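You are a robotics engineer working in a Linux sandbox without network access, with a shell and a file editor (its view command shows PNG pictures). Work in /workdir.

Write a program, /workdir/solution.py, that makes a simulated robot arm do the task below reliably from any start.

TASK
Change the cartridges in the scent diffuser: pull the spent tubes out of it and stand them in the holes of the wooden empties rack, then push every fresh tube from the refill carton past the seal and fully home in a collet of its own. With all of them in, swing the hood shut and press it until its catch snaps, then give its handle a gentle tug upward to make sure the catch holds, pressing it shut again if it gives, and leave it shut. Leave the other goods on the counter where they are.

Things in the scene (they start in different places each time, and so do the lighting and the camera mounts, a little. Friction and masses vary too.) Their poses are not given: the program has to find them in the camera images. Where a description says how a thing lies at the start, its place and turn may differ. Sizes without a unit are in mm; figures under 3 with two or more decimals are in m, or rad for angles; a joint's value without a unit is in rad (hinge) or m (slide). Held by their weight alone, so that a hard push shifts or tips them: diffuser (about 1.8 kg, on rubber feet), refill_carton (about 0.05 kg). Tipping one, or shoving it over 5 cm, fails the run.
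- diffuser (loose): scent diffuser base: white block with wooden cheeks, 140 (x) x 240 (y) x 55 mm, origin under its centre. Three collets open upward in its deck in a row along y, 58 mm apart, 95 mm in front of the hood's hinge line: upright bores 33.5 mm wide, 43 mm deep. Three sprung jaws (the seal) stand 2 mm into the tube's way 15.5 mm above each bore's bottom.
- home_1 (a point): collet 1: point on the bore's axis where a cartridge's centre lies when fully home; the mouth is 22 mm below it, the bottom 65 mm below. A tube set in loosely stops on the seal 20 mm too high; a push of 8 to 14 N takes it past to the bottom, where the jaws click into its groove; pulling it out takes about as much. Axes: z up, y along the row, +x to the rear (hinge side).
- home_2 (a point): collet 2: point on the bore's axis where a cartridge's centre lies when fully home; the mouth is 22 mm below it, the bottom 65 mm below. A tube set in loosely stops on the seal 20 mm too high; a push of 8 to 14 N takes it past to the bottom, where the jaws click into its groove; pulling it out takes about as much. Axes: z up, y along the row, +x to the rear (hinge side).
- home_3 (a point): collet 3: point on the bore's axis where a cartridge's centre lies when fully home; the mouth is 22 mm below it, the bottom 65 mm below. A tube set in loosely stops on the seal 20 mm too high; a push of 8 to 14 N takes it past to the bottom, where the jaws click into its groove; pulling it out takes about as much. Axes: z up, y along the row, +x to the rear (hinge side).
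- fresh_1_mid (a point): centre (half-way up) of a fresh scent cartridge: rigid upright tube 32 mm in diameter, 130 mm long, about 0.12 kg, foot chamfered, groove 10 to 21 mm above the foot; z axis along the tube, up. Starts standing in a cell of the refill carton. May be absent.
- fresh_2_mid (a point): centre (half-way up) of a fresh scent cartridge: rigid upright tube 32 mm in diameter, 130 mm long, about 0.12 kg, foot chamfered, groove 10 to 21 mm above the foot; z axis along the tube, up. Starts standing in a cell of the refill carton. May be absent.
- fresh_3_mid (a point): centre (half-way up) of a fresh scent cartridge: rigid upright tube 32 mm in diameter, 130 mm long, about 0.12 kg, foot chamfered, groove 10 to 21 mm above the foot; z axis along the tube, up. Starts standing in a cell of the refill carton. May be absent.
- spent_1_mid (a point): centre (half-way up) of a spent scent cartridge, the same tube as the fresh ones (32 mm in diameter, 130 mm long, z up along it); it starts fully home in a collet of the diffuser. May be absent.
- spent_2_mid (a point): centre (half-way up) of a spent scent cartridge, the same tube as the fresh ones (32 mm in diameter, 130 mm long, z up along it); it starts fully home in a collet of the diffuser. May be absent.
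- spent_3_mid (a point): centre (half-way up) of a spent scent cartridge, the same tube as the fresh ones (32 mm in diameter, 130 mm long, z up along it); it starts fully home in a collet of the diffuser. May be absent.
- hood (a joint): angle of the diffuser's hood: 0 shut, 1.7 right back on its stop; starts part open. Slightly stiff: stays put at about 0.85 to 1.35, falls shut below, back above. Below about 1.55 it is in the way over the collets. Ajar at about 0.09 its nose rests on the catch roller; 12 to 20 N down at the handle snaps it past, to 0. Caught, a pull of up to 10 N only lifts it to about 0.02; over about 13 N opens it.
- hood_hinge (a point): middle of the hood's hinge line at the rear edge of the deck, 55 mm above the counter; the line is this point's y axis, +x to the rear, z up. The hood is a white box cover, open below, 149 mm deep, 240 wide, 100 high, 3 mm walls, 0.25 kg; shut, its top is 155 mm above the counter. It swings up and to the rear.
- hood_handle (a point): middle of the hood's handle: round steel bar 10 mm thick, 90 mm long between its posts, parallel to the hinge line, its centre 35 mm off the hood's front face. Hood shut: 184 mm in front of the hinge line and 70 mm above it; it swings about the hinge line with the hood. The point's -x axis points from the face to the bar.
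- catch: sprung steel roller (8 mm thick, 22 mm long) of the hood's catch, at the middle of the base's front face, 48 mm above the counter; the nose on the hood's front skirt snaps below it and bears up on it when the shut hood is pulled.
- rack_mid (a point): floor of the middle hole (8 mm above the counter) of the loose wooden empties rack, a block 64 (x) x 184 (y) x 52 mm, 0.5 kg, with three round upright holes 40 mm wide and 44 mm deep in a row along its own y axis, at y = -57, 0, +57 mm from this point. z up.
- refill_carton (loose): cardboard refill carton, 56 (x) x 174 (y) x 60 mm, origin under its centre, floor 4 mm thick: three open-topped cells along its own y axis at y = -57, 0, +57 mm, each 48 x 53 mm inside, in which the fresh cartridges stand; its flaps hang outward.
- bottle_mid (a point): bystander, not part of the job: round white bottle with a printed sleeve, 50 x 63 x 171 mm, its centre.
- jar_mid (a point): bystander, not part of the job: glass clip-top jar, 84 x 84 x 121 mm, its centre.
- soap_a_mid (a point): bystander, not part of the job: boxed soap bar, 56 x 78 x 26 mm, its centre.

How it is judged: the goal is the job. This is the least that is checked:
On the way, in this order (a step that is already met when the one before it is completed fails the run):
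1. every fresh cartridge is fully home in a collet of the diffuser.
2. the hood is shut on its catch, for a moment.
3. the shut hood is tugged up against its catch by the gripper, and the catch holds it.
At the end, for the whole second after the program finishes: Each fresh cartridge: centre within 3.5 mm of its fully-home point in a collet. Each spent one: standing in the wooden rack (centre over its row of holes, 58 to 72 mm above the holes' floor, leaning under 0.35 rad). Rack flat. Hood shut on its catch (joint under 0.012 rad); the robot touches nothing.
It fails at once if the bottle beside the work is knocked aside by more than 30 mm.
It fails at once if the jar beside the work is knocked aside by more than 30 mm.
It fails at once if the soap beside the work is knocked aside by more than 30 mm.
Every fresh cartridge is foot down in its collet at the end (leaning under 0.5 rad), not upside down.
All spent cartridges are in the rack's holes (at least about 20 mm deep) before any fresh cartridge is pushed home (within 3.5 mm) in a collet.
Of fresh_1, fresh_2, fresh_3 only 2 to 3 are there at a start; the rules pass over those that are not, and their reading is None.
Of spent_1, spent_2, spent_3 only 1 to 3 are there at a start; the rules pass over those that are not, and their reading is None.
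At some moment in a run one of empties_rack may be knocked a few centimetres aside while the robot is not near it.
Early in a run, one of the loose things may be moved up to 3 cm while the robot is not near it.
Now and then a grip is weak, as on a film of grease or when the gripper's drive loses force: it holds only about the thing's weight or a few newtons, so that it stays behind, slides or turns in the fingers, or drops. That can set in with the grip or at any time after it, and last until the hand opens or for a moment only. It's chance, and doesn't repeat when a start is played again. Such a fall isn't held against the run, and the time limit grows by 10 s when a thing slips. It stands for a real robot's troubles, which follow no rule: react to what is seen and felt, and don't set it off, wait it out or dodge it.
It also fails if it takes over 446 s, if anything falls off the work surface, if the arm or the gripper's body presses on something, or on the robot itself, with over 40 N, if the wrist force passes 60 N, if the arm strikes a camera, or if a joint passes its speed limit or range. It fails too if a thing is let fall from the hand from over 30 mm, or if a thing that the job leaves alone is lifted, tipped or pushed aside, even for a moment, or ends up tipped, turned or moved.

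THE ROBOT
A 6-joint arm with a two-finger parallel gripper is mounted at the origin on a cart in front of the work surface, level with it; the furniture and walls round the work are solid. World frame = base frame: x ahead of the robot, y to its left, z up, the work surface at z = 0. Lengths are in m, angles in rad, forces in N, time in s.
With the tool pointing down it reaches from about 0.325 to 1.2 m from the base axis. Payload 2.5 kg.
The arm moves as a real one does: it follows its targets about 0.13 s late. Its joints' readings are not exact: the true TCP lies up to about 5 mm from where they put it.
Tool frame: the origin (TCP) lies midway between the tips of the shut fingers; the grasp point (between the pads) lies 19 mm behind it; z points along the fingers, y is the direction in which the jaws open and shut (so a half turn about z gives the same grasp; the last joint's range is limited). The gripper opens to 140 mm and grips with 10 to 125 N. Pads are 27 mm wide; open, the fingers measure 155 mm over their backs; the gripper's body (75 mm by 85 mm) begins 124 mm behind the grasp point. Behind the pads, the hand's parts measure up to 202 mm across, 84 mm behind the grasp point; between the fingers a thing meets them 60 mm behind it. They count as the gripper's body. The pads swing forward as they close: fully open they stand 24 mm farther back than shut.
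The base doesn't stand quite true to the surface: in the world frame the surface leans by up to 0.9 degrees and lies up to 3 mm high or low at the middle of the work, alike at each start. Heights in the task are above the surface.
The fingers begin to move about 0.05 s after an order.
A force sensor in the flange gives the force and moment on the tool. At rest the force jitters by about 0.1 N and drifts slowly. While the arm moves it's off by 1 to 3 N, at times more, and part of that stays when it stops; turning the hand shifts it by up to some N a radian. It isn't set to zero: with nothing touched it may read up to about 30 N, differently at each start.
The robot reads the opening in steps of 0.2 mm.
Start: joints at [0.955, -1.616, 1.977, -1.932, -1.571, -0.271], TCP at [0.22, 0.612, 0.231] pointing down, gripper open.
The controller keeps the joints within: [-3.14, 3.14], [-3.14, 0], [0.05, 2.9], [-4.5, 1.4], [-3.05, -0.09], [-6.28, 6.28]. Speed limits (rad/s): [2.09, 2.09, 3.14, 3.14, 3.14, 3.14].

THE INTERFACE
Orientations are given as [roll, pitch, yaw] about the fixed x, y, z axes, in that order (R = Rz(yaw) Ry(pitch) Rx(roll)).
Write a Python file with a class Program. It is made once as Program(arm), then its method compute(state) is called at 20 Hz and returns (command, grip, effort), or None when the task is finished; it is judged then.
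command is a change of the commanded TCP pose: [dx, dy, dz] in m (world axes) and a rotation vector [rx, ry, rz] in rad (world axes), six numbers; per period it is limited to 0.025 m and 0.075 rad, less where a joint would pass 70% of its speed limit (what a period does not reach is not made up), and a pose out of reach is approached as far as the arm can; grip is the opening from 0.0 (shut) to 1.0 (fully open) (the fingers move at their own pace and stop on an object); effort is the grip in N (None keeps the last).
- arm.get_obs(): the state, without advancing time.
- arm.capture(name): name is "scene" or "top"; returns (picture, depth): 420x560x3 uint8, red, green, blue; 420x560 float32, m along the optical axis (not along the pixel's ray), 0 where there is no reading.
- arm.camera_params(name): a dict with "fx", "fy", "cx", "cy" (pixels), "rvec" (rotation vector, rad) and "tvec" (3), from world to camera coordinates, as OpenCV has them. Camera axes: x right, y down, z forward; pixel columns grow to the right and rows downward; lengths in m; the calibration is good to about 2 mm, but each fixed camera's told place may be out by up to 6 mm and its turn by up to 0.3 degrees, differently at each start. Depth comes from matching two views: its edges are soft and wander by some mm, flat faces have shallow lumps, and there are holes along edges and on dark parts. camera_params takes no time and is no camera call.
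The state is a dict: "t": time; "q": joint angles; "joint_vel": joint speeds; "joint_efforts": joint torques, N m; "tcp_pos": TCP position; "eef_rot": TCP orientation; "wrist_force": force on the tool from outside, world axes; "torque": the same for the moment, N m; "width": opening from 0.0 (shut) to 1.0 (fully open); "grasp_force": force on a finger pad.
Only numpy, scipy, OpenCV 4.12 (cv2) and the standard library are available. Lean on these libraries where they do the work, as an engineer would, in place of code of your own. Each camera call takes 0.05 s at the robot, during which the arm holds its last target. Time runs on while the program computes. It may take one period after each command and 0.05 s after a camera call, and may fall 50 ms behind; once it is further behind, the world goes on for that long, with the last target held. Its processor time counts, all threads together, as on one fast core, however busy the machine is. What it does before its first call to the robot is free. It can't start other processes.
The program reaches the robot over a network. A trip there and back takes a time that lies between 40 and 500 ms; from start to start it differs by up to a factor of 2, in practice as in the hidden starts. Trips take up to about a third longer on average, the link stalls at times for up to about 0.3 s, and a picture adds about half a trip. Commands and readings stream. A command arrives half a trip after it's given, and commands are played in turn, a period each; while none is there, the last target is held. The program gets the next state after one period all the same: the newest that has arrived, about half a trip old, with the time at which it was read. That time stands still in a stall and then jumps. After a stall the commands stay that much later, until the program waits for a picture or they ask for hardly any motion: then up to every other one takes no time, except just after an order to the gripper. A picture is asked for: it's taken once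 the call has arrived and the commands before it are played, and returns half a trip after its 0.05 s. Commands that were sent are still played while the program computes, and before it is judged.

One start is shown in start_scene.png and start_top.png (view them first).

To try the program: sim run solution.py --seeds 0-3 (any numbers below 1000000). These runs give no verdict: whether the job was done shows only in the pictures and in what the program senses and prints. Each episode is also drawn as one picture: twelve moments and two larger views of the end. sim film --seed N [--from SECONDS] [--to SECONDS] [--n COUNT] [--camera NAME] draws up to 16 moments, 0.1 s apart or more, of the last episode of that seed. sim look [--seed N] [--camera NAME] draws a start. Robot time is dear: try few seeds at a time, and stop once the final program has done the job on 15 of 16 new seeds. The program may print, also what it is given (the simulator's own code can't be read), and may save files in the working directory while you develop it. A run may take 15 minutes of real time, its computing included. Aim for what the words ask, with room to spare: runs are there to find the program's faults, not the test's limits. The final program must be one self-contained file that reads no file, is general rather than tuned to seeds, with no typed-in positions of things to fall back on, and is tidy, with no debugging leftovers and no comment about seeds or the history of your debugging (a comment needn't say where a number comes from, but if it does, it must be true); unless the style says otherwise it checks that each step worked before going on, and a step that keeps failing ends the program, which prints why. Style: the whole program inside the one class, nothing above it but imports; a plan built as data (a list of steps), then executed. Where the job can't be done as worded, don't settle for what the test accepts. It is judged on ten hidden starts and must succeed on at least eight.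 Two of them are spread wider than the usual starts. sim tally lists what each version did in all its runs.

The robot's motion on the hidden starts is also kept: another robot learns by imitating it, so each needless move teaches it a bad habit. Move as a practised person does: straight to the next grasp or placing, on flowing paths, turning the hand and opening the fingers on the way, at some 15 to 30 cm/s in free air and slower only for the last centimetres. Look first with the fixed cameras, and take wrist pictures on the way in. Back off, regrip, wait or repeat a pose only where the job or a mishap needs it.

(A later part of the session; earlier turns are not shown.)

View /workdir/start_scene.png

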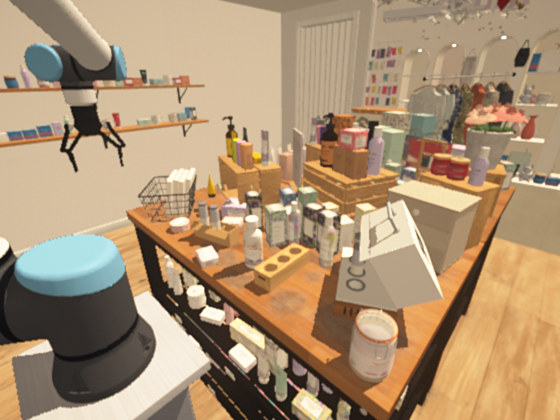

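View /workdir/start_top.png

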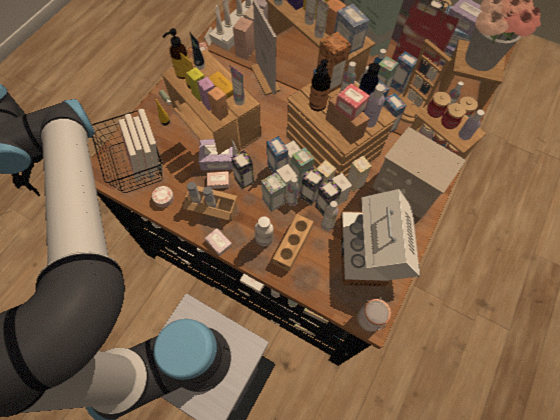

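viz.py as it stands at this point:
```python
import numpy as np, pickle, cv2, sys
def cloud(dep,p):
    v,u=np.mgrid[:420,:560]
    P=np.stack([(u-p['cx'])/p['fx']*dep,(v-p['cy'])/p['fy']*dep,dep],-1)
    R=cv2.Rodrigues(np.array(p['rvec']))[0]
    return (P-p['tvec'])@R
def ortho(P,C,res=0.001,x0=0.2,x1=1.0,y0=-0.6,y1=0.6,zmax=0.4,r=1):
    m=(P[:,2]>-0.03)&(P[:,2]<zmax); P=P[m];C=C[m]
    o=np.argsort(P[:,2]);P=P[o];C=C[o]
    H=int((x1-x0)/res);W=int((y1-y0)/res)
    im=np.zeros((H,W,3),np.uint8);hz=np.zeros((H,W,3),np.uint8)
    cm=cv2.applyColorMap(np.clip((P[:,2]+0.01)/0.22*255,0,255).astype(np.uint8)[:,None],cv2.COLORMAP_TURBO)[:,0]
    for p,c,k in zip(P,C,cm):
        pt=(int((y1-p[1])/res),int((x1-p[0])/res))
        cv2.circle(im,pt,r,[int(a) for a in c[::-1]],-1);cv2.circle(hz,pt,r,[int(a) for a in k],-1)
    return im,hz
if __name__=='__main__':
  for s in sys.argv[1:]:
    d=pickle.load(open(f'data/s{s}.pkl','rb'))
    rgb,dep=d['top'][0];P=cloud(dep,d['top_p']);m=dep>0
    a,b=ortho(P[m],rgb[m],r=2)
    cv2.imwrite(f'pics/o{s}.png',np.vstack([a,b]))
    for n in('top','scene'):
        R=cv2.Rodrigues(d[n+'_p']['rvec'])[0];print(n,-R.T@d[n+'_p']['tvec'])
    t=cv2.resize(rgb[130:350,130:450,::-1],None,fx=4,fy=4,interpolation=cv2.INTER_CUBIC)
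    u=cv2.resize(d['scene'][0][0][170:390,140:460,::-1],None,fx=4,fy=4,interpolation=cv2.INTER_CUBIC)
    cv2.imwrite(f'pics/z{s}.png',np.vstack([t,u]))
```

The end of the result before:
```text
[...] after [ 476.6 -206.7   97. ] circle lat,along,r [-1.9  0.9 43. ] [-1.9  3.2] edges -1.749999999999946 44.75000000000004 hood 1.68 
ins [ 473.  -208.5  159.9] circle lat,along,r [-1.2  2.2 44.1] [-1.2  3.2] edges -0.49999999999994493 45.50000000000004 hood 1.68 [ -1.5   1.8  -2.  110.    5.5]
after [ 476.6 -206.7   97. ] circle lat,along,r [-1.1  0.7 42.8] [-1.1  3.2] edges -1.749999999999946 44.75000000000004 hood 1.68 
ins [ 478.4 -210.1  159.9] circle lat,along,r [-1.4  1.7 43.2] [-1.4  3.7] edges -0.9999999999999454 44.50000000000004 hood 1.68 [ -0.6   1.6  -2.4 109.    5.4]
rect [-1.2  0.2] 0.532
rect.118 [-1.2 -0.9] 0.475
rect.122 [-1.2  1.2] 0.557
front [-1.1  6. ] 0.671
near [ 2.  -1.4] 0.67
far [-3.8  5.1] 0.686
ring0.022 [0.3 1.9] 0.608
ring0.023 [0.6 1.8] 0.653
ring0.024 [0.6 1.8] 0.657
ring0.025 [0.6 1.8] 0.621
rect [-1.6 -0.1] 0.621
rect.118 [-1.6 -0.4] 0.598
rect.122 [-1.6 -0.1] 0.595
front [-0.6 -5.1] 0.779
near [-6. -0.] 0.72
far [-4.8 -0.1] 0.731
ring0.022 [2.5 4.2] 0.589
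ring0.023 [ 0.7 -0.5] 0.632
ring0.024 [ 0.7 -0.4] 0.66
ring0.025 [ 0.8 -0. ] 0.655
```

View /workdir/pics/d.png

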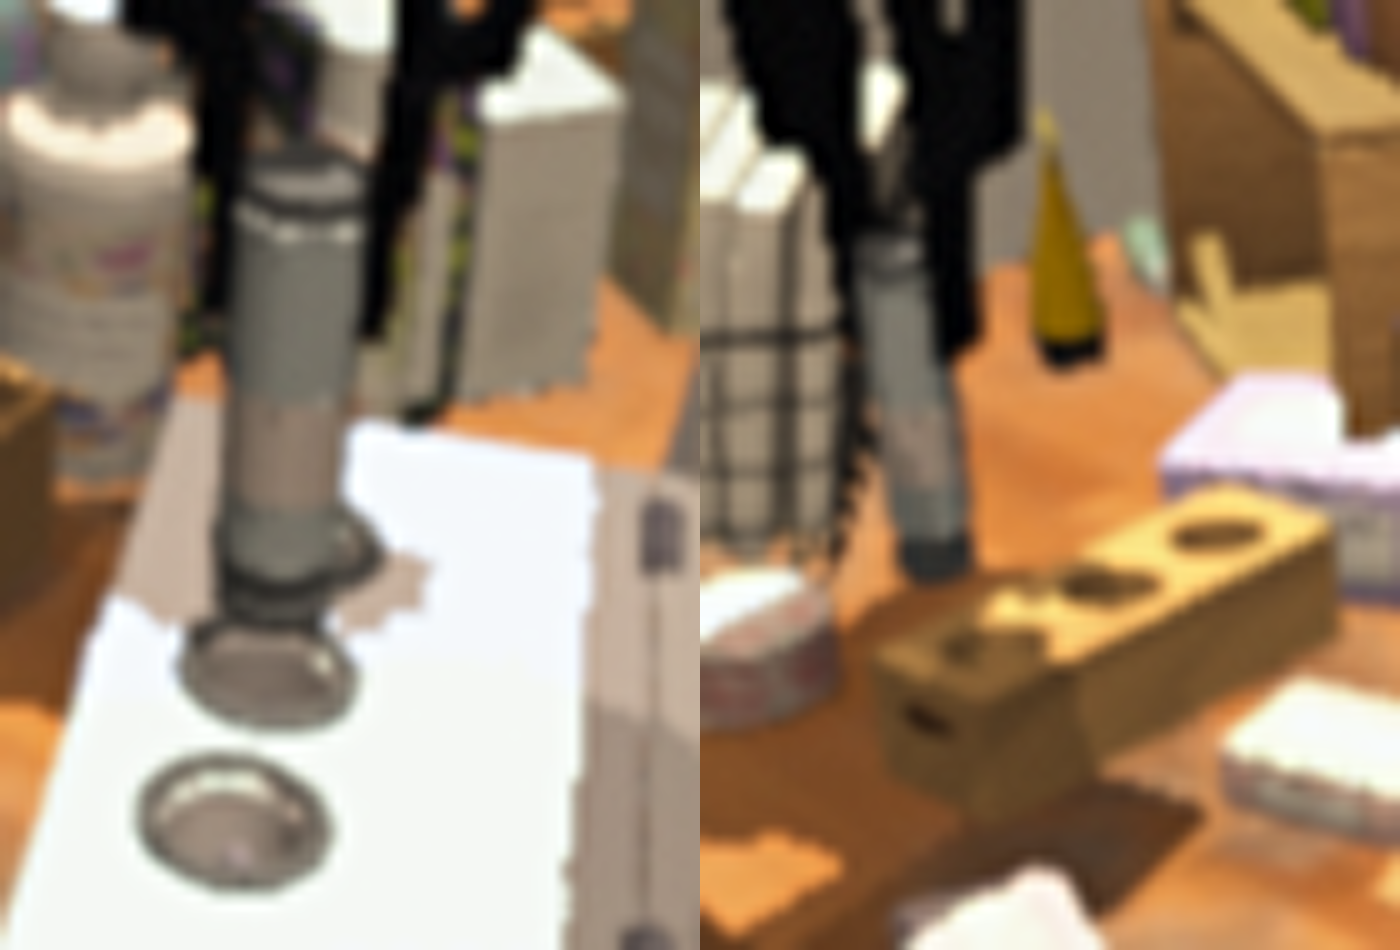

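```bash
cd /workdir; cat > solution.py <<'E'
from types import SimpleNamespace

import cv2
import numpy as np
from scipy.ndimage import uniform_filter1d
from scipy.spatial import ConvexHull
from scipy.spatial.transform import Rotation


class Program:
    """Changes the cartridges of the scent diffuser, shuts its hood and tests the catch.

    Positions are in the counter frame: the robot's frame levelled so that the counter is z = 0.
    A thing's pose is (x, y, yaw). Motions are generators that yield one command per period.
    """

    class Mishap(Exception):
        """A step did not work; the message says why."""

    DT = 0.05
    TRIES = 5
    UP = np.array([0.0, 0.0, 1.0])

    # The things
    TUBE_RADIUS, TUBE_LENGTH = 0.016, 0.130
    DECK_TOP, BORE_FLOOR = 0.055, 0.012
    RACK_TOP, RACK_FLOOR = 0.052, 0.008
    CARTON_FLOOR = 0.004
    COLLETS = np.array([[-0.025, y, 0.0] for y in (-0.058, 0.0, 0.058)])
    HOLES = np.array([[0.0, y, 0.0] for y in (-0.057, 0.0, 0.057)])
    HOOD_STOP, HOOD_CLEAR = 1.7, 1.55
    SEAL_TO_HOME = 0.0138       # from the peak of the seal's resistance to the bore's bottom

    # The hand
    STROKE = 0.140
    COLLAR_RADIUS, COLLAR_SPAN = 0.0445, (0.260, 0.288)     # grey sensor collar, above the TCP
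    TUBE_OPENING, BAR_OPENING = 0.060, 0.050
    TUBE_DEPTH, BAR_DEPTH = 0.048, 0.015    # how far the fingertips pass a tube's top, the bar

    # The motion
    FAST, NEAR, TURN = 0.27, 0.10, 1.1
    HOVER = 0.050               # a tube's foot above the hole while it is lined up
    LEAD = 0.003                # how far a command may run ahead of the readings near contact

    def __init__(self, arm):
        self.arm = arm
        self.opening, self.effort = self.STROKE, 10.0
        self.reach = None       # from the TCP down to the foot of the held tube
        self.sightings = []     # (where the hand was seen, its readings' offset from that)
        self.trace = []         # (TCP height, upward force) of every period
        self.script = self.run()

    def compute(self, state):
        self.state = state
        command = next(self.script, None)
        return None if command is None else (command, self.opening / self.STROKE, self.effort)

    # ------------------------------------------------------------------ plan

    def run(self):
        try:
            self.survey()
        except self.Mishap as why:
            print(f"stopped before moving: {why}")
            return
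        for step, *args in self.plan():
            for _ in range(self.TRIES):
                try:
                    yield from step(*args)
                    break
                except self.Mishap as why:
                    print(f"{self.state['t']:.1f} s, {step.__name__}: {why}")
            else:
                print(f"stopped: {step.__name__} failed {self.TRIES} times")
                return
        print("done: cartridges changed, hood shut and its catch tested")

    def plan(self):
        """The job as a list of (step, arguments...). Rows are filled towards the scene camera."""
        collets = self.far_first(self.place(self.diffuser, self.COLLETS))
        return [(self.open_hood,),
                *[(self.remove_spent, collet) for collet in collets[::-1]],
                *[(self.install_fresh, collet) for collet in collets[:len(self.fresh)]],
                (self.shut_hood,),
                (self.withdraw,)]

    def far_first(self, points):
        return list(np.argsort(-np.linalg.norm(points - self.cameras["scene"].eye, axis=1)))

    # ----------------------------------------------------------------- steps

    def open_hood(self):
        if self.hood < self.HOOD_CLEAR + 0.07:
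            yield from self.reach_handle()
            yield from self.grip_handle(10.0)
            yield from self.move(self.swing(self.hood, self.HOOD_STOP - 0.07, 0.15))
            yield from self.release(self.BAR_OPENING)
            yield from self.move([(self.pos + 0.045 * self.UP, self.rot, 0.15)])
        view = yield from self.look()
        if self.hood < self.HOOD_CLEAR:
            raise self.Mishap(f"the hood is only {self.hood:.2f} rad open")
        self.spent = {i for i in range(3) if self.collet_top(view, i) is not None}
        if not self.spent:
            raise self.Mishap("no spent tube is to be seen")

    def remove_spent(self, collet):
        if collet not in self.spent:
            return
        if self.reach is None:
            spot = self.place(self.diffuser, self.COLLETS)[collet]
            top = self.BORE_FLOOR + self.TUBE_LENGTH
            yield from self.grip_tube(spot, top, self.facing_diffuser(), 14.0)
        hole = next(i for i in self.far_first(self.place(self.rack, self.HOLES))
                    if i not in self.racked)

        def target():
            return self.place(self.rack, self.HOLES)[hole]

        rot = self.roomiest(target(), self.rack[2] + np.pi / 2)
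        try:
            yield from self.line_up(target, self.RACK_TOP, rot)
        except self.Mishap:
            if self.reach is None:
                yield from self.look()
            raise
        yield from self.enter(self.RACK_TOP)
        yield from self.move([(self.foot_at(self.RACK_FLOOR + 0.005), self.rot, 0.05)], 0.3)
        yield from self.release(0.050)
        self.spent.remove(collet)
        self.racked.add(hole)

    def install_fresh(self, collet):
        def target():
            return self.place(self.diffuser, self.COLLETS)[collet]

        if self.reach is None:
            self.taken = self.fresh.pop(int(np.argmin([np.linalg.norm(p - self.pos)
                                                       for p in self.fresh])))
            top = self.CARTON_FLOOR + self.TUBE_LENGTH
            yield from self.grip_tube(self.taken, top, self.roomiest(self.taken, self.row), 10.0)
        try:
            yield from self.line_up(target, self.DECK_TOP, self.facing_diffuser())
        except self.Mishap:
            if self.reach is None:
                self.fresh.append(self.taken)
                yield from self.look()
            raise
        yield from self.enter(self.DECK_TOP)
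        yield from self.push_home()
        self.loaded.add(collet)

    def shut_hood(self):
        yield from self.reach_handle()
        yield from self.grip_handle(15.0)
        yield from self.move(self.swing(self.hood, 0.15, 0.18))
        tangent = self.handle(0.0) - self.handle(0.1)
        tangent /= np.linalg.norm(tangent)
        zero = self.lift()
        for _ in range(400):
            if self.lift() - zero > 22 or self.here()[2] < self.handle(-0.015)[2]:
                break
            yield self.creep(tangent, 0.002)
        yield from self.hold(0.8)
        for _ in range(400):
            if self.lift() - zero < -8:
                break
            yield self.creep(-tangent, 0.0012)
        yield from self.hold(0.8)
        for _ in range(400):
            if self.lift() - zero > 2:
                break
            yield self.creep(tangent, 0.0012)

    def withdraw(self):
        yield from self.release(0.030)
        yield from self.move([(self.pos + 0.10 * self.UP, self.rot, 0.2)])
        yield from self.look()

    # ---------------------------------------------------------------- skills

    def facing_diffuser(self):
        """Hand pointing down with its jaws across the collets' row and the handle."""
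        return self.nearest_turn(self.diffuser[2] + np.pi / 2)

    def nearest_turn(self, yaw):
        now = self.rot.as_euler("xyz")[2]
        yaw = now + (yaw - now + np.pi / 2) % np.pi - np.pi / 2
        return Rotation.from_euler("xyz", [np.pi, 0.0, yaw])

    def roomiest(self, spot, row):
        """Hand turn at a tube in a row: jaws roughly across the row, clear of tall neighbours."""
        near = self.obstacles - spot
        distance = np.hypot(near[:, 0], near[:, 1])
        near = near[(distance > 0.030) & (distance < 0.12) & (near[:, 2] > 0.08)]
        half_width = np.where(near[:, 2] > 0.14, 0.066, 0.038)

        def cost(rot):
            x, y, _ = np.abs(rot.inv().apply(near)).T if len(near) else np.zeros((3, 0))
            room = np.maximum(x - 0.018, y - half_width)
            room = np.sort(np.r_[room, [0.02] * 5])[4]
            return (rot * self.facing_diffuser().inv()).magnitude() - 150 * min(room, 0.02)

        return min((self.nearest_turn(row + a) for a in np.linspace(-0.6, 0.6, 13)), key=cost)

    def handle(self, angle):
        """TCP position that holds the handle at a hood angle."""
        bar = self.place(self.diffuser, self.hood_points(angle, 0.184, 0.0, 0.070))[0]
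        return self.to_hand(bar) - self.BAR_DEPTH * self.UP

    def swing(self, start, end, speed):
        return [(self.handle(a), self.rot, speed) for a in np.linspace(start, end, 25)[1:]]

    def reach_handle(self):
        self.opening = self.BAR_OPENING
        yield from self.move(self.route(self.handle(self.hood) + 0.05 * self.UP,
                                        self.facing_diffuser()))
        return (yield from self.look())

    def grip_handle(self, effort):
        goal, rot = self.handle(self.hood), self.facing_diffuser()
        yield from self.move([(goal + 0.035 * self.UP, rot, self.NEAR), (goal, rot, self.NEAR)], 0.3)
        yield from self.close(effort)

    def grip_tube(self, spot, top, rot, effort):
        goal = self.to_hand(spot) + (top - self.TUBE_DEPTH) * self.UP
        self.opening = self.TUBE_OPENING
        above = goal + (self.TUBE_DEPTH + 0.015) * self.UP
        yield from self.move(self.route(above, rot) + [(goal, rot, self.NEAR)])
        yield from self.close(effort)
        self.reach = self.TUBE_LENGTH - self.TUBE_DEPTH

    def line_up(self, target, mouth, rot):
        """Carries the held tube over a hole, and brings its foot to just above the mouth."""
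        for _ in range(3):
            spot = target()
            hover = self.to_hand(spot) + (mouth + self.HOVER + self.reach) * self.UP
            loosen = [(self.pos + 0.012 * self.UP, self.rot, 0.05)]
            yield from self.move(loosen + self.route(hover, rot, start=loosen[0][0]))
            view = yield from self.look()
            self.check_held()
            if np.linalg.norm(target() - spot) < 0.07:
                break
        foot = self.find_held(view)
        goal = self.foot_at(mouth + 0.004) + (target() - foot) * [1, 1, 0]
        yield from self.move([(goal + 0.025 * self.UP, rot, self.NEAR), (goal, rot, 0.06)], 0.3)

    def enter(self, mouth):
        """Feels the held tube's foot into the hole, stepping away from wherever it meets the rim."""
        zero = self.wrench()
        touches = 0
        while self.here()[2] - self.reach > mouth - 0.006:
            self.check_held()
            force, moment = np.split(self.wrench() - zero, 2)
            if force[2] < 7.0:
                yield self.creep(-self.UP, self.LEAD)
                continue
            touches += 1
            clear = np.r_[self.pos[:2], self.here()[2] + 0.002]
            if touches > 4:
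                yield from self.move([(clear, self.rot, 0.03)], 0.1)
                raise self.Mishap("the tube does not go into the hole")
            lever = 0.36 + self.reach
            away = np.array([moment[1] + lever * force[0], lever * force[1] - moment[0], 0.0])
            aside = clear + 0.003 * away / np.linalg.norm(away)
            yield from self.move([(clear, self.rot, 0.04), (aside, self.rot, 0.02)], 0.1)
            yield from self.hold(self.lag)

    def push_home(self):
        """Pushes the held tube past the seal, whose resistance tells where the bottom is."""
        zero, first = self.lift(), len(self.trace)
        home = self.foot_at(self.BORE_FLOOR)
        yield from self.move([(home + 0.018 * self.UP, self.rot, 0.035),
                              (home + 0.007 * self.UP, self.rot, 0.012)], 0.3)
        bottom = home[2] - 0.008
        clicked = False
        while self.here()[2] > bottom + 0.0007 and self.lift() - zero < 18:
            height, force = np.array(self.trace[first:]).T
            peak = force.argmax()
            if not clicked and force[peak] - zero > 4 and force[peak] - force[-1] > 2.5:
                clicked, bottom = True, height[peak] - self.SEAL_TO_HOME
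            yield self.creep(-self.UP, min(self.LEAD, self.here()[2] - bottom))
        yield from self.release(0.050)
        if not clicked:
            raise self.Mishap("the tube was not felt to pass the seal")

    def check_held(self):
        if self.reach is not None and self.state["width"] * self.STROKE < 0.024:
            self.reach = None
            raise self.Mishap("the tube slipped out of the fingers")

    def foot_at(self, height):
        return np.r_[self.pos[:2], height + self.reach]

    def close(self, effort):
        yield from self.hold(0.1)
        self.opening, self.effort = 0.0, effort
        yield from self.hold(0.3)

    def release(self, opening):
        yield from self.hold(0.1)
        self.opening, self.reach = opening, None
        yield from self.hold(0.2)

    # ---------------------------------------------------------------- motion

    def here(self):
        """The TCP as last read."""
        return self.tilt.inv().apply(self.state["tcp_pos"] - self.origin)

    def wrench(self):
        return self.tilt.inv().apply([self.state["wrist_force"], self.state["torque"]]).ravel()

    def lift(self):
        return self.wrench()[2]

    def to_hand(self, point):
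        """Where to send the hand, by its own readings, for it to be at a point that was seen."""
        if not self.sightings:
            return point
        where, offsets = np.array(self.sightings).transpose(1, 0, 2)
        weights = 1 / (np.linalg.norm(where - point[:2], axis=1) ** 2 + 0.1 ** 2) ** 2
        return point + np.r_[np.average(offsets, axis=0, weights=weights), 0.0]

    def command(self, pos, rot):
        step = self.tilt.apply([pos - self.pos, (rot * self.rot.inv()).as_rotvec()]).ravel()
        self.pos, self.rot = pos, rot
        self.trace.append((self.here()[2], self.lift()))
        return step

    def hold(self, seconds):
        for _ in range(round(seconds / self.DT)):
            yield self.command(self.pos, self.rot)

    def creep(self, direction, lead):
        """One slow step that stays within `lead` of the readings, which bounds any contact force."""
        room = lead - (self.pos - self.here()) @ direction
        return self.command(self.pos + np.clip(room, 0, self.DT * lead / self.lag) * direction,
                            self.rot)

    def move(self, legs, blend=0.45):
        """Follows legs of (position, rotation, speed), their corners rounded over `blend` seconds."""
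        base = self.rot
        knots = np.array([np.r_[self.pos, 0, 0, 0]]
                         + [np.r_[pos, (rot * base.inv()).as_rotvec()] for pos, rot, _ in legs])
        steps = np.diff(knots, axis=0)
        times = np.maximum(np.linalg.norm(steps[:, :3], axis=1) / [leg[2] for leg in legs],
                           np.linalg.norm(steps[:, 3:], axis=1) / self.TURN)
        times = np.r_[0, np.cumsum(times + 1e-6)]
        half = max(1, round(blend / self.DT) // 2)
        ticks = np.arange(1 - half, np.ceil(times[-1] / self.DT) + half + 1) * self.DT
        path = np.column_stack([np.interp(ticks, times, column) for column in knots.T])
        for pose in uniform_filter1d(path, 2 * half + 1, axis=0, mode="nearest"):
            self.check_held()
            yield self.command(pose[:3], Rotation.from_rotvec(pose[3:]) * base)

    def route(self, goal, rot, start=None):
        """Legs to a goal: straight in plan, drawn taut over whatever stands in the way."""
        start = self.pos if start is None else start
        length = np.linalg.norm((goal - start)[:2])
        if length < 0.015:
            return [(goal, rot, self.FAST)]
        shares = np.linspace(0, 1, int(length / 0.015) + 2)
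        line = start + np.outer(shares, goal - start)
        things = np.vstack([self.obstacles, self.known_obstacles()])
        distance = np.linalg.norm(things[:, :2] - line[:, None, :2], axis=2)
        margin = np.select([distance < 0.035, distance < 0.055, distance < 0.09],
                           [0.045 + (self.reach or 0.0), 0.035, -0.025], -1.0)
        needed = np.partition(things[:, 2] + margin, -4, axis=1)[:, -4]
        profile = np.column_stack([shares, np.maximum(line[:, 2], needed)])
        corners = ConvexHull(np.vstack([profile, [[0, -1], [1, -1]]])).vertices
        turn = (rot * self.rot.inv()).as_rotvec()
        legs = [(np.r_[line[i, :2], profile[i, 1]],
                 Rotation.from_rotvec(shares[i] * turn) * self.rot, self.FAST)
                for i in sorted(corners) if i < len(shares)]
        return legs + [(goal, rot, self.FAST)]

    def known_obstacles(self):
        """Points on the tops of the standing tubes and on the hood, which the arm may be hiding."""
        spots = [*self.place(self.diffuser, self.COLLETS)[sorted(self.spent | self.loaded)],
                 *self.place(self.rack, self.HOLES)[sorted(self.racked)], *self.fresh]
        if self.reach is not None:
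            spots = [p for p in spots if np.linalg.norm((p - self.pos)[:2]) > 0.02]
        tops = [self.circle(*p[:2], 0.142, self.TUBE_RADIUS)[:, :3] for p in spots]
        face = self.hood_points(self.hood, 0.149, *np.mgrid[-0.12:0.12:17j, 0:0.1:8j])
        bar = self.hood_points(self.hood, 0.184, np.linspace(-0.05, 0.05, 20), 0.070)
        return np.vstack(tops + [self.place(self.diffuser, np.vstack([face, bar]))])

    # --------------------------------------------------------------- looking

    def survey(self):
        """First look, with both cameras: levels and aligns them, and finds the things."""
        self.cameras = {name: self.camera(name) for name in ("top", "scene")}
        views = [self.capture(name) for name in self.cameras]
        trip = (self.arm.get_obs()["t"] - self.state["t"]) / 3
        self.lag = float(np.clip(trip + 0.2, 0.35, 0.8))
        slope_x, slope_y, height = np.mean([self.level(view) for view in views], axis=0)
        self.tilt = Rotation.from_rotvec([slope_y, -slope_x, 0])
        self.origin = height * self.UP
        self.pos = self.here()
        self.rot = self.tilt.inv() * Rotation.from_euler("xyz", self.state["eef_rot"])

        models = (self.rack_model(), self.deck_model())
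        rough = self.search_counter(views[0], models)
        poses = np.array([[self.fit([view], model, pose, 0.018, 0.09)[0]
                           for model, pose in zip(models, rough)] for view in views])
        self.rack, self.diffuser = poses.mean(axis=0)
        for view, seen in zip(views, poses):
            self.align(view.camera, seen[:, :2], poses.mean(axis=0)[:, :2])
        self.hood = self.hood_angle(views)
        self.fresh = self.find_fresh(views)
        self.row = np.arctan2(*(self.fresh[-1] - self.fresh[0])[1::-1])
        self.spent, self.loaded, self.racked = set(), set(), set()
        goods = self.standing(views[0])
        local = Rotation.from_euler("z", -self.diffuser[2]).apply(goods - [*self.diffuser[:2], 0])
        on_diffuser = (np.abs(local[:, 1]) < 0.135) & (np.abs(local[:, 0] - 0.06) < 0.14)
        self.goods = goods[~on_diffuser]
        self.obstacles = np.vstack([self.goods, self.standing(views[1])])

    def look(self):
        """A picture from the scene camera, which the arm does not hide; updates all that is known."""
        yield from self.hold(0.15)
        view = self.capture("scene")
        self.state = self.arm.get_obs()
        self.sight_hand(view)
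        self.diffuser = self.track(view, self.deck_model(), self.diffuser)
        self.rack = self.track(view, self.rack_model(), self.rack)
        self.hood = self.hood_angle([view])
        self.track_fresh(view)
        self.obstacles = np.vstack([self.goods, self.standing(view)])
        return view

    def sight_hand(self, view):
        """Measures how far the joints' readings and the camera disagree about the hand."""
        if self.rot.apply(self.UP)[2] > -0.999:
            return
        low, high = self.pos[2] + np.array(self.COLLAR_SPAN)
        model = self.cylinder_model(view, self.pos, self.COLLAR_RADIUS, low, high)
        seen, score = self.fit([view], model, [*self.pos[:2], 0], 0.016, 0)
        if score > 0.6:
            self.sightings.append((seen[:2], self.pos[:2] - seen[:2]))

    def track(self, view, model, pose):
        """A thing's pose, changed only if the picture shows that it has been moved."""
        near, stay = self.fit([view], model, pose, 0.004, 0.02)
        poses = self.grid(pose, 0.08, 0.4, 10, 5)
        rough = poses[self.evidence(view, model, poses).argmax()]
        if np.linalg.norm(rough[:2] - pose[:2]) > 0.005 or abs(rough[2] - pose[2]) > 0.05:
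            moved, score = self.fit([view], model, rough, 0.014, 0.1)
            if score > stay + 0.1:
                return moved
        return near if np.linalg.norm(near[:2] - pose[:2]) > 0.0025 else pose

    def track_fresh(self, view):
        if not self.fresh:
            return
        top = self.CARTON_FLOOR + self.TUBE_LENGTH
        shifts = self.grid(np.zeros(3), 0.04, 0, 10, 0)
        models = [self.tube_model(view, spot, top) for spot in self.fresh]
        scores = np.mean([self.evidence(view, model, shifts + spot)
                          for model, spot in zip(models, self.fresh)], axis=0)
        shift = shifts[scores.argmax()]
        if np.linalg.norm(shift) > 0.006 and scores.max() > scores[len(scores) // 2] + 0.2:
            self.fresh = [self.fit([view], model, spot + shift, 0.01, 0)[0]
                          for model, spot in zip(models, self.fresh)]

    def collet_top(self, view, collet):
        """Height of the top of the tube in a collet, or None if it is empty."""
        offset = self.cloud(view) - self.place(self.diffuser, self.COLLETS)[collet]
        heights = offset[np.hypot(offset[:, 0], offset[:, 1]) < 0.012, 2]
        heights = heights[(heights > 0.12) & (heights < 0.18)]
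        return float(np.median(heights)) if len(heights) >= 6 else None

    def find_held(self, view):
        """Where the held tube's foot is. Also notices if the tube has slid in the fingers."""
        tcp = 2 * self.pos - self.to_hand(self.pos)
        foot = self.pos[2] - self.reach
        model = self.cylinder_model(view, tcp, self.TUBE_RADIUS, foot + 0.02, self.pos[2] - 0.005)
        seen, score = self.fit([view], model, [*tcp[:2], 0], 0.014, 0)
        if score < 0.5:
            return tcp
        sight = self.unit((seen - view.camera.eye) * [1, 1, 0])
        heights = np.arange(self.pos[2] - 0.02, self.pos[2] - 0.14, -0.001)
        gaps = self.gaps(view, seen - 0.014 * sight + np.outer(heights, self.UP))
        on_tube = uniform_filter1d((~(gaps > 0.02)).astype(float), 9) > 0.5
        reach = self.pos[2] - heights[on_tube.argmin()]
        if abs(reach - self.reach) > 0.008:
            self.reach = reach
        # Depth is less sure than the outline, and the jaws centre the tube but the pads do not.
        axes = np.array([sight[:2], [-sight[1], sight[0]]])
        distance = np.linalg.norm(seen - view.camera.eye)
        noise = axes.T @ np.diag([0.0028 * distance ** 2, 0.0006]) ** 2 @ axes
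        hand = self.rot.as_matrix()[:2, :2]
        doubt = hand @ np.diag([0.004, 0.0018]) ** 2 @ hand.T
        return np.r_[tcp[:2] + doubt @ np.linalg.solve(doubt + noise, (seen - tcp)[:2]), foot]

    def search_counter(self, view, models):
        """Rough poses of the rack and the diffuser, wherever the counter is in reach."""
        x, y = np.mgrid[0.3:0.9:0.008, -0.7:0.7:0.008]
        at_deck = np.abs(self.gaps(view, np.stack([x, y, 0 * x + 0.054], axis=-1))) < 0.009
        likely = cv2.blur(at_deck.astype(np.float32), (9, 9)) > 0.3
        found = []
        for model, full_turn in zip(models, (np.pi, 2 * np.pi)):
            yaws = np.arange(0, full_turn, 0.09)
            middles = np.column_stack([x[likely], y[likely]])
            poses = np.vstack([np.column_stack([middles - self.place([0, 0, a], model.middle)[:2],
                                                np.full(len(middles), a)]) for a in yaws])
            scores = self.evidence(view, model, poses)
            if scores.max() < 0.45:
                raise self.Mishap(f"the {model.name} is not to be seen")
            found.append(poses[scores.argmax()])
        return found

    def find_fresh(self, views):
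        """The fresh tubes: narrow tops at the right height that stand in something cardboard."""
        top = self.CARTON_FLOOR + self.TUBE_LENGTH
        points = self.cloud(views[0])
        points = points[(np.abs(points[:, 2] - top) < 0.008)
                        & (np.hypot(points[:, 0], points[:, 1]) < 1.0)]
        poses = np.unique(np.round(points * [1, 1, 0] / 0.004), axis=0) * 0.004
        scores = self.evidence(views[0], self.tube_model(views[0], poses.mean(axis=0), top), poses)
        tubes = []
        while scores.max() > 0.45:
            spot = poses[scores.argmax()]
            scores[np.linalg.norm(poses - spot, axis=1) < 0.03] = 0
            spot, score = self.fit(views, lambda view: self.tube_model(view, spot, top), spot, 0.01, 0)
            around = np.vstack([self.circle(*spot[:2], 0.055, r)[:, :3] for r in (0.022, 0.027, 0.032)])
            rows, columns = self.pixels(views[0], around)
            hue, saturation, _ = cv2.cvtColor(views[0].rgb, cv2.COLOR_RGB2HSV)[rows, columns].T
            gaps = self.gaps(views[0], around)
            cardboard = np.mean((np.abs(gaps - 0.003) < 0.016) & (saturation > 70) & (hue < 35))
            if score > 0.7 and cardboard > 0.2:
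                tubes.append((score + cardboard, spot))
        tubes = [spot for _, spot in sorted(tubes, key=lambda tube: -tube[0])]
        tubes = [spot for spot in tubes if np.linalg.norm(spot - tubes[0]) < 0.135][:3]
        if len(tubes) < 2:
            raise self.Mishap("the fresh tubes are not to be seen")
        along = max((a - b for a in tubes for b in tubes), key=np.linalg.norm)
        return sorted(tubes, key=lambda spot: spot @ along)

    def hood_angle(self, views):
        angles = np.arange(-0.1, 1.8, 0.01)
        y, up = np.mgrid[-0.105:0.105:10j, 0.012:0.088:5j]
        points = np.array([np.vstack([self.hood_points(a, 0.149, y, up),
                                      self.hood_points(a, 1.5 * up, y, 0.1),
                                      self.hood_points(a, 0.149, y[:, 0], -0.015),
                                      self.hood_points(a, 0.149, y[:, 0], 0.115)]) for a in angles])
        weights = np.r_[np.ones(2 * y.size), -np.ones(2 * len(y))]
        scores = sum(self.agreement(view, self.place(self.diffuser, points)) @ weights
                     for view in views)
        return angles[uniform_filter1d(scores, 3).argmax()]

    def standing(self, view):
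        """Points of whatever stands on the counter, thinned out and without the hand."""
        points = self.cloud(view)
        points = points[(points[:, 2] > 0.04) & (points[:, 2] < 0.3) & (points[:, 0] > 0.28)
                        & (np.hypot(points[:, 0], points[:, 1]) < 0.9)]
        offset = points - self.pos
        distance = np.hypot(offset[:, 0], offset[:, 1])
        hand = (distance < 0.10) & (offset[:, 2] > -0.015)
        held = (distance < 0.035) & (offset[:, 2] > -0.13) & (self.reach is not None)
        return np.unique(np.round(points[~hand & ~held] / 0.007), axis=0) * 0.007

    # ---------------------------------------------------------------- models
    # A model has points with weights (on its surface: positive, in the air around it: negative)
    # and edges as rows of (point, direction).

    @staticmethod
    def circle(x, y, z, radius, count=24):
        a = np.linspace(0, 2 * np.pi, count, endpoint=False)
        return np.column_stack([x + radius * np.cos(a), y + radius * np.sin(a), 0 * a + z,
                                -np.sin(a), np.cos(a), 0 * a])

    def outline(self, corners, spacing):
        rows = []
        for a, b in zip(np.array(corners[:-1]), np.array(corners[1:])):
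            points = np.linspace(a, b, int(np.linalg.norm(b - a) / spacing) + 2)[1:-1]
            rows.append(np.hstack([points, np.tile(self.unit(b - a), (len(points), 1))]))
        return np.vstack(rows)

    def rectangle(self, half_x, half_y, z, spacing):
        signs = [(1, 1), (-1, 1), (-1, -1), (1, -1), (1, 1)]
        return self.outline([(i * half_x, j * half_y, z) for i, j in signs], spacing)

    @staticmethod
    def model(surface, air, edges, **extra):
        weights = np.r_[np.full(len(surface), 0.55 / len(surface)), np.full(len(air), -0.45 / len(air))]
        return SimpleNamespace(points=np.vstack([surface[:, :3], air[:, :3]]), weights=weights,
                               edges=edges, **extra)

    def rack_model(self):
        z = self.RACK_TOP
        air = [self.rectangle(0.043, 0.103, z, 0.025)]
        air += [self.circle(x, y, z, 0.007, 4) for x, y, _ in self.HOLES]
        edges = [self.rectangle(0.032, 0.092, z, 0.005)]
        edges += [self.circle(x, y, z, 0.020) for x, y, _ in self.HOLES]
        return self.model(self.rectangle(0.026, 0.085, z, 0.015), np.vstack(air), np.vstack(edges),
                          name="rack", middle=np.zeros(3))

    def deck_model(self):
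        z = self.DECK_TOP

        def front(grow, spacing):
            x, y = -0.0705 - grow, 0.12 + grow
            return self.outline([(0.02, y, z), (x, y, z), (x, -y, z), (0.02, -y, z)], spacing)

        rings = [self.circle(x, y, z + 0.0005, 0.0237, 40) for x, y, _ in self.COLLETS]
        return self.model(np.vstack([front(-0.006, 0.016), front(-0.016, 0.03)]), front(0.012, 0.016),
                          np.vstack(rings + [front(0.0008, 0.006)]),
                          name="diffuser", middle=np.array([-0.045, 0.0, 0.0]))

    def cylinder_model(self, view, spot, radius, low, high):
        """The side of an upright cylinder near a spot, as the view sees it."""
        sight = self.unit((spot - view.camera.eye) * [1, 1, 0])
        side = np.cross(self.UP, sight)
        levels = np.outer(np.linspace(low, high, 14), self.UP)
        surface = [levels + radius * (np.sin(a) * side - np.cos(a) * sight)
                   for a in np.linspace(-0.5, 0.5, 5)]
        air = [levels[::3] + sign * (radius + 0.010) * side for sign in (-1, 1)]
        edges = [np.hstack([levels + sign * radius * side, np.tile(self.UP, (len(levels), 1))])
                 for sign in (-1, 1)]
        return self.model(np.vstack(surface), np.vstack(air), np.vstack(edges))

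    def tube_model(self, view, spot, top):
        """The upper part of a standing tube."""
        side = self.cylinder_model(view, spot, self.TUBE_RADIUS, top - 0.055, top - 0.006)
        surface = [self.circle(0, 0, top, r, 8)[:, :3] for r in (0.004, 0.009)]
        if view.camera is self.cameras["scene"]:
            surface.append(side.points[side.weights > 0][::3])
        return self.model(np.vstack(surface), self.circle(0, 0, top + 0.002, 0.027, 16),
                          np.vstack([side.edges, self.circle(0, 0, top, self.TUBE_RADIUS)]))

    def hood_points(self, angle, ahead, y, up):
        """Points given ahead of and above the shut hood's hinge, in the diffuser's frame."""
        ahead, y, up = np.broadcast_arrays(ahead, y, up)
        c, s = np.cos(angle), np.sin(angle)
        return np.stack([0.070 - ahead * c + up * s, y, self.DECK_TOP + ahead * s + up * c],
                        axis=-1).reshape(-1, 3)

    # ---------------------------------------------------------------- vision

    def camera(self, name):
        p = self.arm.camera_params(name)
        rot = cv2.Rodrigues(np.array(p["rvec"], float))[0]
        matrix = np.array([[p["fx"], 0, p["cx"]], [0, p["fy"], p["cy"]], [0, 0, 1]])
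        return SimpleNamespace(matrix=matrix, rot=rot, eye=-rot.T @ np.ravel(p["tvec"]))

    def capture(self, name):
        rgb, depth = self.arm.capture(name)
        image = cv2.resize(np.sqrt(rgb + np.float32(8)), None, fx=2, fy=2,
                           interpolation=cv2.INTER_CUBIC)
        image = cv2.GaussianBlur(image, (0, 0), 0.8)
        slopes = [cv2.Sobel(image, -1, i, 1 - i, scale=0.25) for i in (1, 0)]
        return SimpleNamespace(camera=self.cameras[name], rgb=rgb, depth=depth, slopes=slopes)

    def level(self, view):
        """Fits the counter's plane and moves the camera so that the plane becomes z = 0."""
        points = self.cloud(view)
        points = points[(np.abs(points[:, 2]) < 0.025) & (points[:, 0] > 0.3)
                        & (np.hypot(points[:, 0], points[:, 1]) < 0.9)]
        terms = np.column_stack([points[:, :2], np.ones(len(points))])
        keep = np.ones(len(points), bool)
        for band in (0.01, 0.006, 0.004, 0.004, 0.004):
            plane = np.linalg.lstsq(terms[keep], points[keep, 2], rcond=None)[0]
            keep = np.abs(points[:, 2] - terms @ plane) < band
        tilt = Rotation.from_rotvec([plane[1], -plane[0], 0]).as_matrix()
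        view.camera.eye = tilt.T @ (view.camera.eye - plane[2] * self.UP)
        view.camera.rot = view.camera.rot @ tilt
        return plane

    def align(self, camera, seen, agreed):
        """Slides and turns a camera so that two points it has seen fall where it was agreed."""
        turn = np.angle(complex(*(agreed[1] - agreed[0])) / complex(*(seen[1] - seen[0])))
        turn = Rotation.from_euler("z", np.clip(turn, -0.008, 0.008))
        camera.eye = turn.apply(camera.eye - [*seen[1], 0]) + [*agreed[1], 0]
        camera.rot = camera.rot @ turn.inv().as_matrix()

    @staticmethod
    def cloud(view):
        rows, columns = np.nonzero(view.depth)
        rays = np.column_stack([columns, rows, np.ones(len(rows))])
        back = np.linalg.inv(view.camera.matrix @ view.camera.rot)
        return (rays * view.depth[rows, columns, None]) @ back.T + view.camera.eye

    @staticmethod
    def project(view, points):
        camera = view.camera
        image = (points - camera.eye.astype(np.float32)) @ (camera.matrix @ camera.rot).T.astype(np.float32)
        return image[..., :2] / image[..., 2:], image[..., 2]

    def pixels(self, view, points):
        at = np.rint(self.project(view, points)[0]).astype(int)
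        return at[..., 1].clip(0, view.depth.shape[0] - 1), at[..., 0].clip(0, view.depth.shape[1] - 1)

    def gaps(self, view, points):
        """How far behind each point the seen surface lies; NaN where there is no reading."""
        depth = view.depth[self.pixels(view, points)]
        return np.where(depth > 0, depth - self.project(view, points)[1], np.nan)

    def agreement(self, view, points):
        """Towards 1 for points on the seen surface, -1 for points in the air, 0 for hidden ones."""
        gaps = self.gaps(view, points) / 0.008
        return np.nan_to_num(np.exp(-gaps ** 2) - np.clip(gaps - 1, 0, 1))

    def evidence(self, view, model, poses):
        return self.agreement(view, self.place(poses, model.points)) @ model.weights

    def fit(self, views, model, pose, span, turn):
        """Refines a pose on depth and edges, coarse to fine; returns it with its score."""
        pose, parts = np.array(pose, float), []
        for view in views:
            shape = model(view) if callable(model) else model
            edges = shape.edges[~(self.gaps(view, self.place(pose, shape.edges[:, :3])) < -0.035)]
            ends = [self.project(view, self.place(pose, edges[:, :3] + d * edges[:, 3:]))[0]
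                    for d in (-0.002, 0.002)]
            parts.append((view, shape, edges[:, :3], self.unit(ends[1] - ends[0])))
        count = int(np.ceil(span / 0.0025))
        for _ in range(4):
            poses = self.grid(pose, span, turn, count, min(count, 3))
            scores = 0
            for view, shape, points, along in parts:
                scores = scores + self.evidence(view, shape, poses) / len(views)
                if len(points):
                    at = self.project(view, self.place(poses, points))[0] * 2 + 0.5
                    dx, dy = (cv2.remap(s, at, None, cv2.INTER_LINEAR) for s in view.slopes)
                    sharp = np.linalg.norm(dx * along[:, 1:] - dy * along[:, :1], axis=-1)
                    scores += (sharp / (sharp + 2)).sum(axis=1) / len(shape.edges) / len(views)
            pose = poses[scores.argmax()]
            span, turn, count = span / count, turn / min(count, 3), 2
        return pose, scores.max()

    @staticmethod
    def grid(pose, span, turn, count, turns):
        shifts = np.linspace(-span, span, 2 * count + 1)
        yaws = np.linspace(-turn, turn, 2 * turns + 1) if turn else [0.0]
        return pose + np.stack(np.meshgrid(shifts, shifts, yaws), axis=-1).reshape(-1, 3)

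    @staticmethod
    def place(poses, points):
        """Points of a thing at one pose or at many."""
        poses, points = np.asarray(poses, np.float32), np.asarray(points, np.float32)
        x, y, yaw = poses.T[..., None] if poses.ndim > 1 else poses
        c, s = np.cos(yaw), np.sin(yaw)
        px, py, pz = np.moveaxis(points, -1, 0)
        return np.stack(np.broadcast_arrays(x + c * px - s * py, y + s * px + c * py, pz), axis=-1)

    @staticmethod
    def unit(vectors):
        return vectors / np.linalg.norm(vectors, axis=-1, keepdims=True)
E
cat > off.py <<'E'
import pickle,sys,time,numpy as np,importlib
from solution import Program
np.set_printoptions(precision=1,suppress=True,linewidth=200)
class Arm:
    def __init__(s,d):s.d=d
    def capture(s,n):
        x=s.d[n];return x[0] if isinstance(x,list) else x
    def camera_params(s,n):return s.d[n+'_p']
    def get_obs(s):return s.d['st']
def start(d):
    p=Program(Arm(d));p.state=d['st'];p.survey();return p
if __name__=='__main__':
  for s in sys.argv[1:]:
    d=pickle.load(open(f'data/s{s}.pkl','rb'));t=time.process_time();p=start(d);t=time.process_time()-t
    v=p.capture('scene');res=[]
    for i,c in enumerate(p.place(p.diffuser,p.COLLETS)):
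        h=p.collet_top(v,i)
        if h:
            q,sc=p.fit([v],p.cylinder_model(v,c,.016,.08,.135),c,.008,0);si=p.unit((c-v.camera.eye)*[1,1,0])
            res.append((i,round(h*1000),(np.array([(q-c)@np.cross(p.UP,si),(q-c)@si])*1000),round(float(sc),2)))
    print(s,'%.1fs'%t,p.rack*1000,p.diffuser*1000,'%.2f %.2f'%(p.hood,p.hood_angle([v])),[f[:2]*1000 for f in p.fresh],res)
    t=time.process_time();print('    ',(p.track(v,p.rack_model(),p.rack)-p.rack)*1000,(p.track(v,p.rack_model(),p.rack+[.03,-.04,.2])-p.rack)*1000,(p.track(v,p.deck_model(),p.diffuser+[.02,-.02,.1])-p.diffuser)*1000,'%.2f'%(time.process_time()-t),end=' ')
    f=np.array(p.fresh);p.fresh=[x+[.02,.022,0] for x in f];p.track_fresh(v);print(((p.fresh-f)[:,:2]*1000).ravel())
E
sed -i 's/            if score > 0.7 and cardboard > 0.2:/            if getattr(self,"dbg",0): print("      cand",spot*1000,round(score,2),round(cardboard,2))\n&/' solution.py; sed -i 's/p=Program(Arm(d));/p=Program(Arm(d));p.dbg=__name__=="__main__";/' off.py; OMP_NUM_THREADS=1 python3 off.py 0 1 2 3 4 5 6 7 8 9 10 11 | awk '!/cand/ || $NF>0.08'
```

```text
      cand [459.1 134.2   0. ] 1.13 0.49
      cand [452.1 193.6   0. ] 1.09 0.32
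      cand [440.9 246.9   0. ] 1.04 0.43
      cand [684. 308.   0.] 0.49 0.12
0 2.0s [ 459.3    3.7 1194.4] [ 558.3 -333.5 5038.1] 1.23 1.24 [array([440.9, 246.9]), array([452.1, 193.6]), array([459.1, 134.2])] [(0, 142, array([-1. ,  2.3]), 1.42), (2, 141, array([-0.4,  1.5]), 1.06)]
     [0. 0. 0.] [ 2.2 -1.6 14.2] [-0.2 -0.2 -5. ] 0.24 [6.2 2.  1.3 2.  1.6 2.6]
      cand [553.4 -40.2   0. ] 0.96 0.35
      cand [529.6 -92.    0. ] 1.19 0.42
      cand [ 787.7 -153.1    0. ] 0.71 0.15
1 1.3s [488.9 232.2 266.3] [ 566.8 -280.1 5083.1] 0.96 1.01 [array([553.4, -40.2]), array([529.6, -92. ])] [(0, 132, array([-0.2,  7.5]), 1.25), (1, 169, array([0.7, 1.5]), 0.38), (2, 174, array([1.3, 8.7]), 0.41)]
     [0. 0. 0.] [-2.   6.7 31.7] [-0.2  0.1  3.3] 0.25 [2.8 1.9 2.8 1.6]
      cand [443.1 -42.8   0. ] 1.11 0.33
      cand [464.4  13.5   0. ] 1.06 0.4
      cand [422.9 -88.5   0. ] 1.13 0.32
      cand [ 831.5 -227.9    0. ] 0.54 0.11
2 1.2s [456.5 267.7 817.5] [ 566.1 -351.2 4880.6] 1.19 1.20 [array([422.9, -88.5]), array([443.1, -42.8]), array([464.4,  13.5])] [(0, 143, array([-1.4,  0.8]), 1.45), (2, 138, array([-0.3,  4.4]), 0.53)]
     [  1.   -3.  -27.5] [-0.1 -3.  26.7] [-0.   0.4  2.5] 0.30 [ 0.3 -2.6  1.9 -0.1  0.6 -2.6]
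      cand [470.9 271.1   0. ] 0.93 0.39
      cand [445.  324.6   0. ] 1.1 0.49
      cand [488.9 219.7   0. ] 1.14 0.39
3 1.6s [ 439.1   55.8 2551.9] [ 480.8 -260.4 5413.1] 0.99 0.98 [array([488.9, 219.7]), array([470.9, 271.1]), array([445. , 324.6])] [(0, 143, array([2. , 0.1]), 1.27), (1, 141, array([2.8, 4.5]), 0.64), (2, 142, array([-1.9, -0.3]), 0.55)]
     [0. 0. 0.] [ 0.3  0.3 -2.5] [ -3.1  -2.4 -14.2] 0.20 [ 2.1  1.4  1.8 -0.8  2.4  3. ]
      cand [443.2 353.2   0. ] 0.92 0.56
      cand [449.6 241.2   0. ] 1.07 0.44
      cand [ 587.8 -146.3    0. ] 1.03 0.1
      cand [792.2 269.8   0. ] 0.58 0.15
4 1.9s [ 443.     8.2 3033.8] [ 513.7 -269.2 5634.4] 1.13 1.13 [array([443.2, 353.2]), array([449.6, 241.2])] [(0, 143, array([-0.7, -0.9]), 1.37), (1, 141, array([ 0.3, -2.7]), 1.06), (2, 142, array([ 0.2, -0.8]), 1.07)]
     [0. 0. 0.] [  0.9  -1.3 -19.2] [-1.4 -0.8 11.7] 0.29 [ 2.1 -0.7  1.5 -2.3]
      cand [492.1  -7.7   0. ] 1.17 0.46
      cand [499.2 -58.5   0. ] 1.18 0.43
      cand [490.5  53.2   0. ] 1.15 0.43
      cand [ 820.  -244.3    0. ] 0.46 0.14
      cand [ 798.6 -397.1    0. ] 0.4 0.14
5 1.6s [ 438.   326.7 1708.1] [ 487.6 -230.8 5197.5] 1.24 1.24 [array([490.5,  53.2]), array([492.1,  -7.7]), array([499.2, -58.5])] [(1, 141, array([-0.1,  1.1]), 1.57)]
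     [0. 0. 0.] [-0.2  1.  10. ] [-0.  -0.   8.3] 0.32 [ 0.9  0.2  0.6 -0.1  0.9 -0.8]
      cand [510.3 122.2   0. ] 1.06 0.44
      cand [ 595.5 -138.8    0. ] 0.82 0.15
      cand [507.  241.5   0. ] 0.92 0.51
      cand [702.5 304.4   0. ] 0.49 0.18
      cand [747.7 299.2   0. ] 0.47 0.25
      cand [839.7 100.6   0. ] 0.46 0.15
6 1.7s [ 437.5  -59.9 2544.4] [ 498.9 -250.7 5317.5] 1.01 1.03 [array([507. , 241.5]), array([510.3, 122.2])] [(0, 176, array([-2.1, 10.8]), 0.24), (1, 176, array([-6.8,  8.7]), 0.26), (2, 140, array([-0.4,  6.6]), 0.78)]
     [0. 0. 0.] [ 1.5  0.9 15. ] [ 2.1  1.  -9.2] 0.28 [-0.9  3.9 -1.6  1.4]
      cand [478.2  60.    0. ] 1.12 0.24
      cand [501.9   7.8   0. ] 1.16 0.26
      cand [440.7 109.1   0. ] 1.08 0.26
      cand [619.1  11.4   0. ] 0.81 0.1
      cand [431.7 546.    0. ] 0.56 0.11
      cand [787.2 280.7   0. ] 0.39 0.15
7 1.4s [ 448.5  226.  1061.2] [ 545.5 -332.2 5356.9] 1.06 1.06 [array([440.7, 109.1]), array([478.2,  60. ]), array([501.9,   7.8])] [(0, 144, array([-0.3,  0.1]), 1.29), (1, 143, array([1. , 0.7]), 0.82), (2, 141, array([0.2, 3.1]), 0.86)]
     [0. 0. 0.] [ -0.3   0.6 -15. ] [ 1.8  2.4 15.8] 0.22 [-0.7 -0.2  1.5  1.7  0.9  2.6]
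      cand [456.  219.1   0. ] 1.03 0.49
      cand [439.1 267.6   0. ] 1.16 0.51
      cand [ 788. -163.    0.] 0.55 0.1
      cand [ 827.2 -237.4    0. ] 0.55 0.15
8 1.5s [ 420.8   55.9 1843.1] [ 475.1 -239.4 5518.1] 1.01 1.02 [array([456. , 219.1]), array([439.1, 267.6])] [(0, 174, array([14.4, -1.2]), 0.22), (1, 142, array([0.8, 4.2]), 1.17), (2, 141, array([0.4, 3.3]), 0.71)]
     [0. 0. 0.] [  0.2  -0.1 -10. ] [0.1 0.1 7.5] 0.32 [1.2 4.7 0.3 4.4]
      cand [445.8 330.2   0. ] 1.2 0.49
      cand [456.4 271.8   0. ] 1.13 0.56
      cand [431.1 547.5   0. ] 0.63 0.1
      cand [829.2  79.    0. ] 0.52 0.12
9 1.5s [ 463.4   14.  2835. ] [ 559.4 -284.2 5064.4] 1.05 1.06 [array([456.4, 271.8]), array([445.8, 330.2])] [(0, 142, array([0. , 2.2]), 1.39), (1, 143, array([-0.2,  0.5]), 0.47)]
     [0. 0. 0.] [ 0.3 -1.  -6.7] [-3.1 -0.8 -9.2] 0.25 [ 0.9 -0.8  0.3  1.7]
      cand [452.6 252.3   0. ] 1.08 0.18
      cand [447.8 310.2   0. ] 1.04 0.25
      cand [455.4 199.4   0. ] 1.04 0.26
      cand [ 789.  -153.2    0. ] 0.47 0.12
      cand [ 807.1 -133.2    0. ] 0.45 0.14
10 1.7s [ 428.6  -31.1 2679.4] [ 517.4 -277.1 5850. ] 1.23 1.24 [array([447.8, 310.2]), array([455.4, 199.4])] [(1, 140, array([1.3, 1.2]), 1.27)]
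     [0. 0. 0.] [ 0.3 -1.3 -5.8] [-0.5 -0.2 -5. ] 0.24 [ 0.9 -1.8  2.4  0.8]
      cand [494.5 161.8   0. ] 1.11 0.54
      cand [494.2 272.9   0. ] 1.13 0.53
      cand [797.6 268.1   0. ] 0.53 0.14
11 1.3s [ 412.  -38. 2985.] [ 547.4 -314.1 4839.4] 1.03 1.05 [array([494.5, 161.8]), array([494.2, 272.9])] [(0, 129, array([-1.1,  4.7]), 0.98), (1, 171, array([ 5.8, -3.2]), 0.11)]
     [ 0.5 -2.8  2.5] [  0.3  -2.2 -10. ] [ -0.5   1.1 112.5] 0.26 [ 1.9 -0.8 -0.3 -2. ]
```

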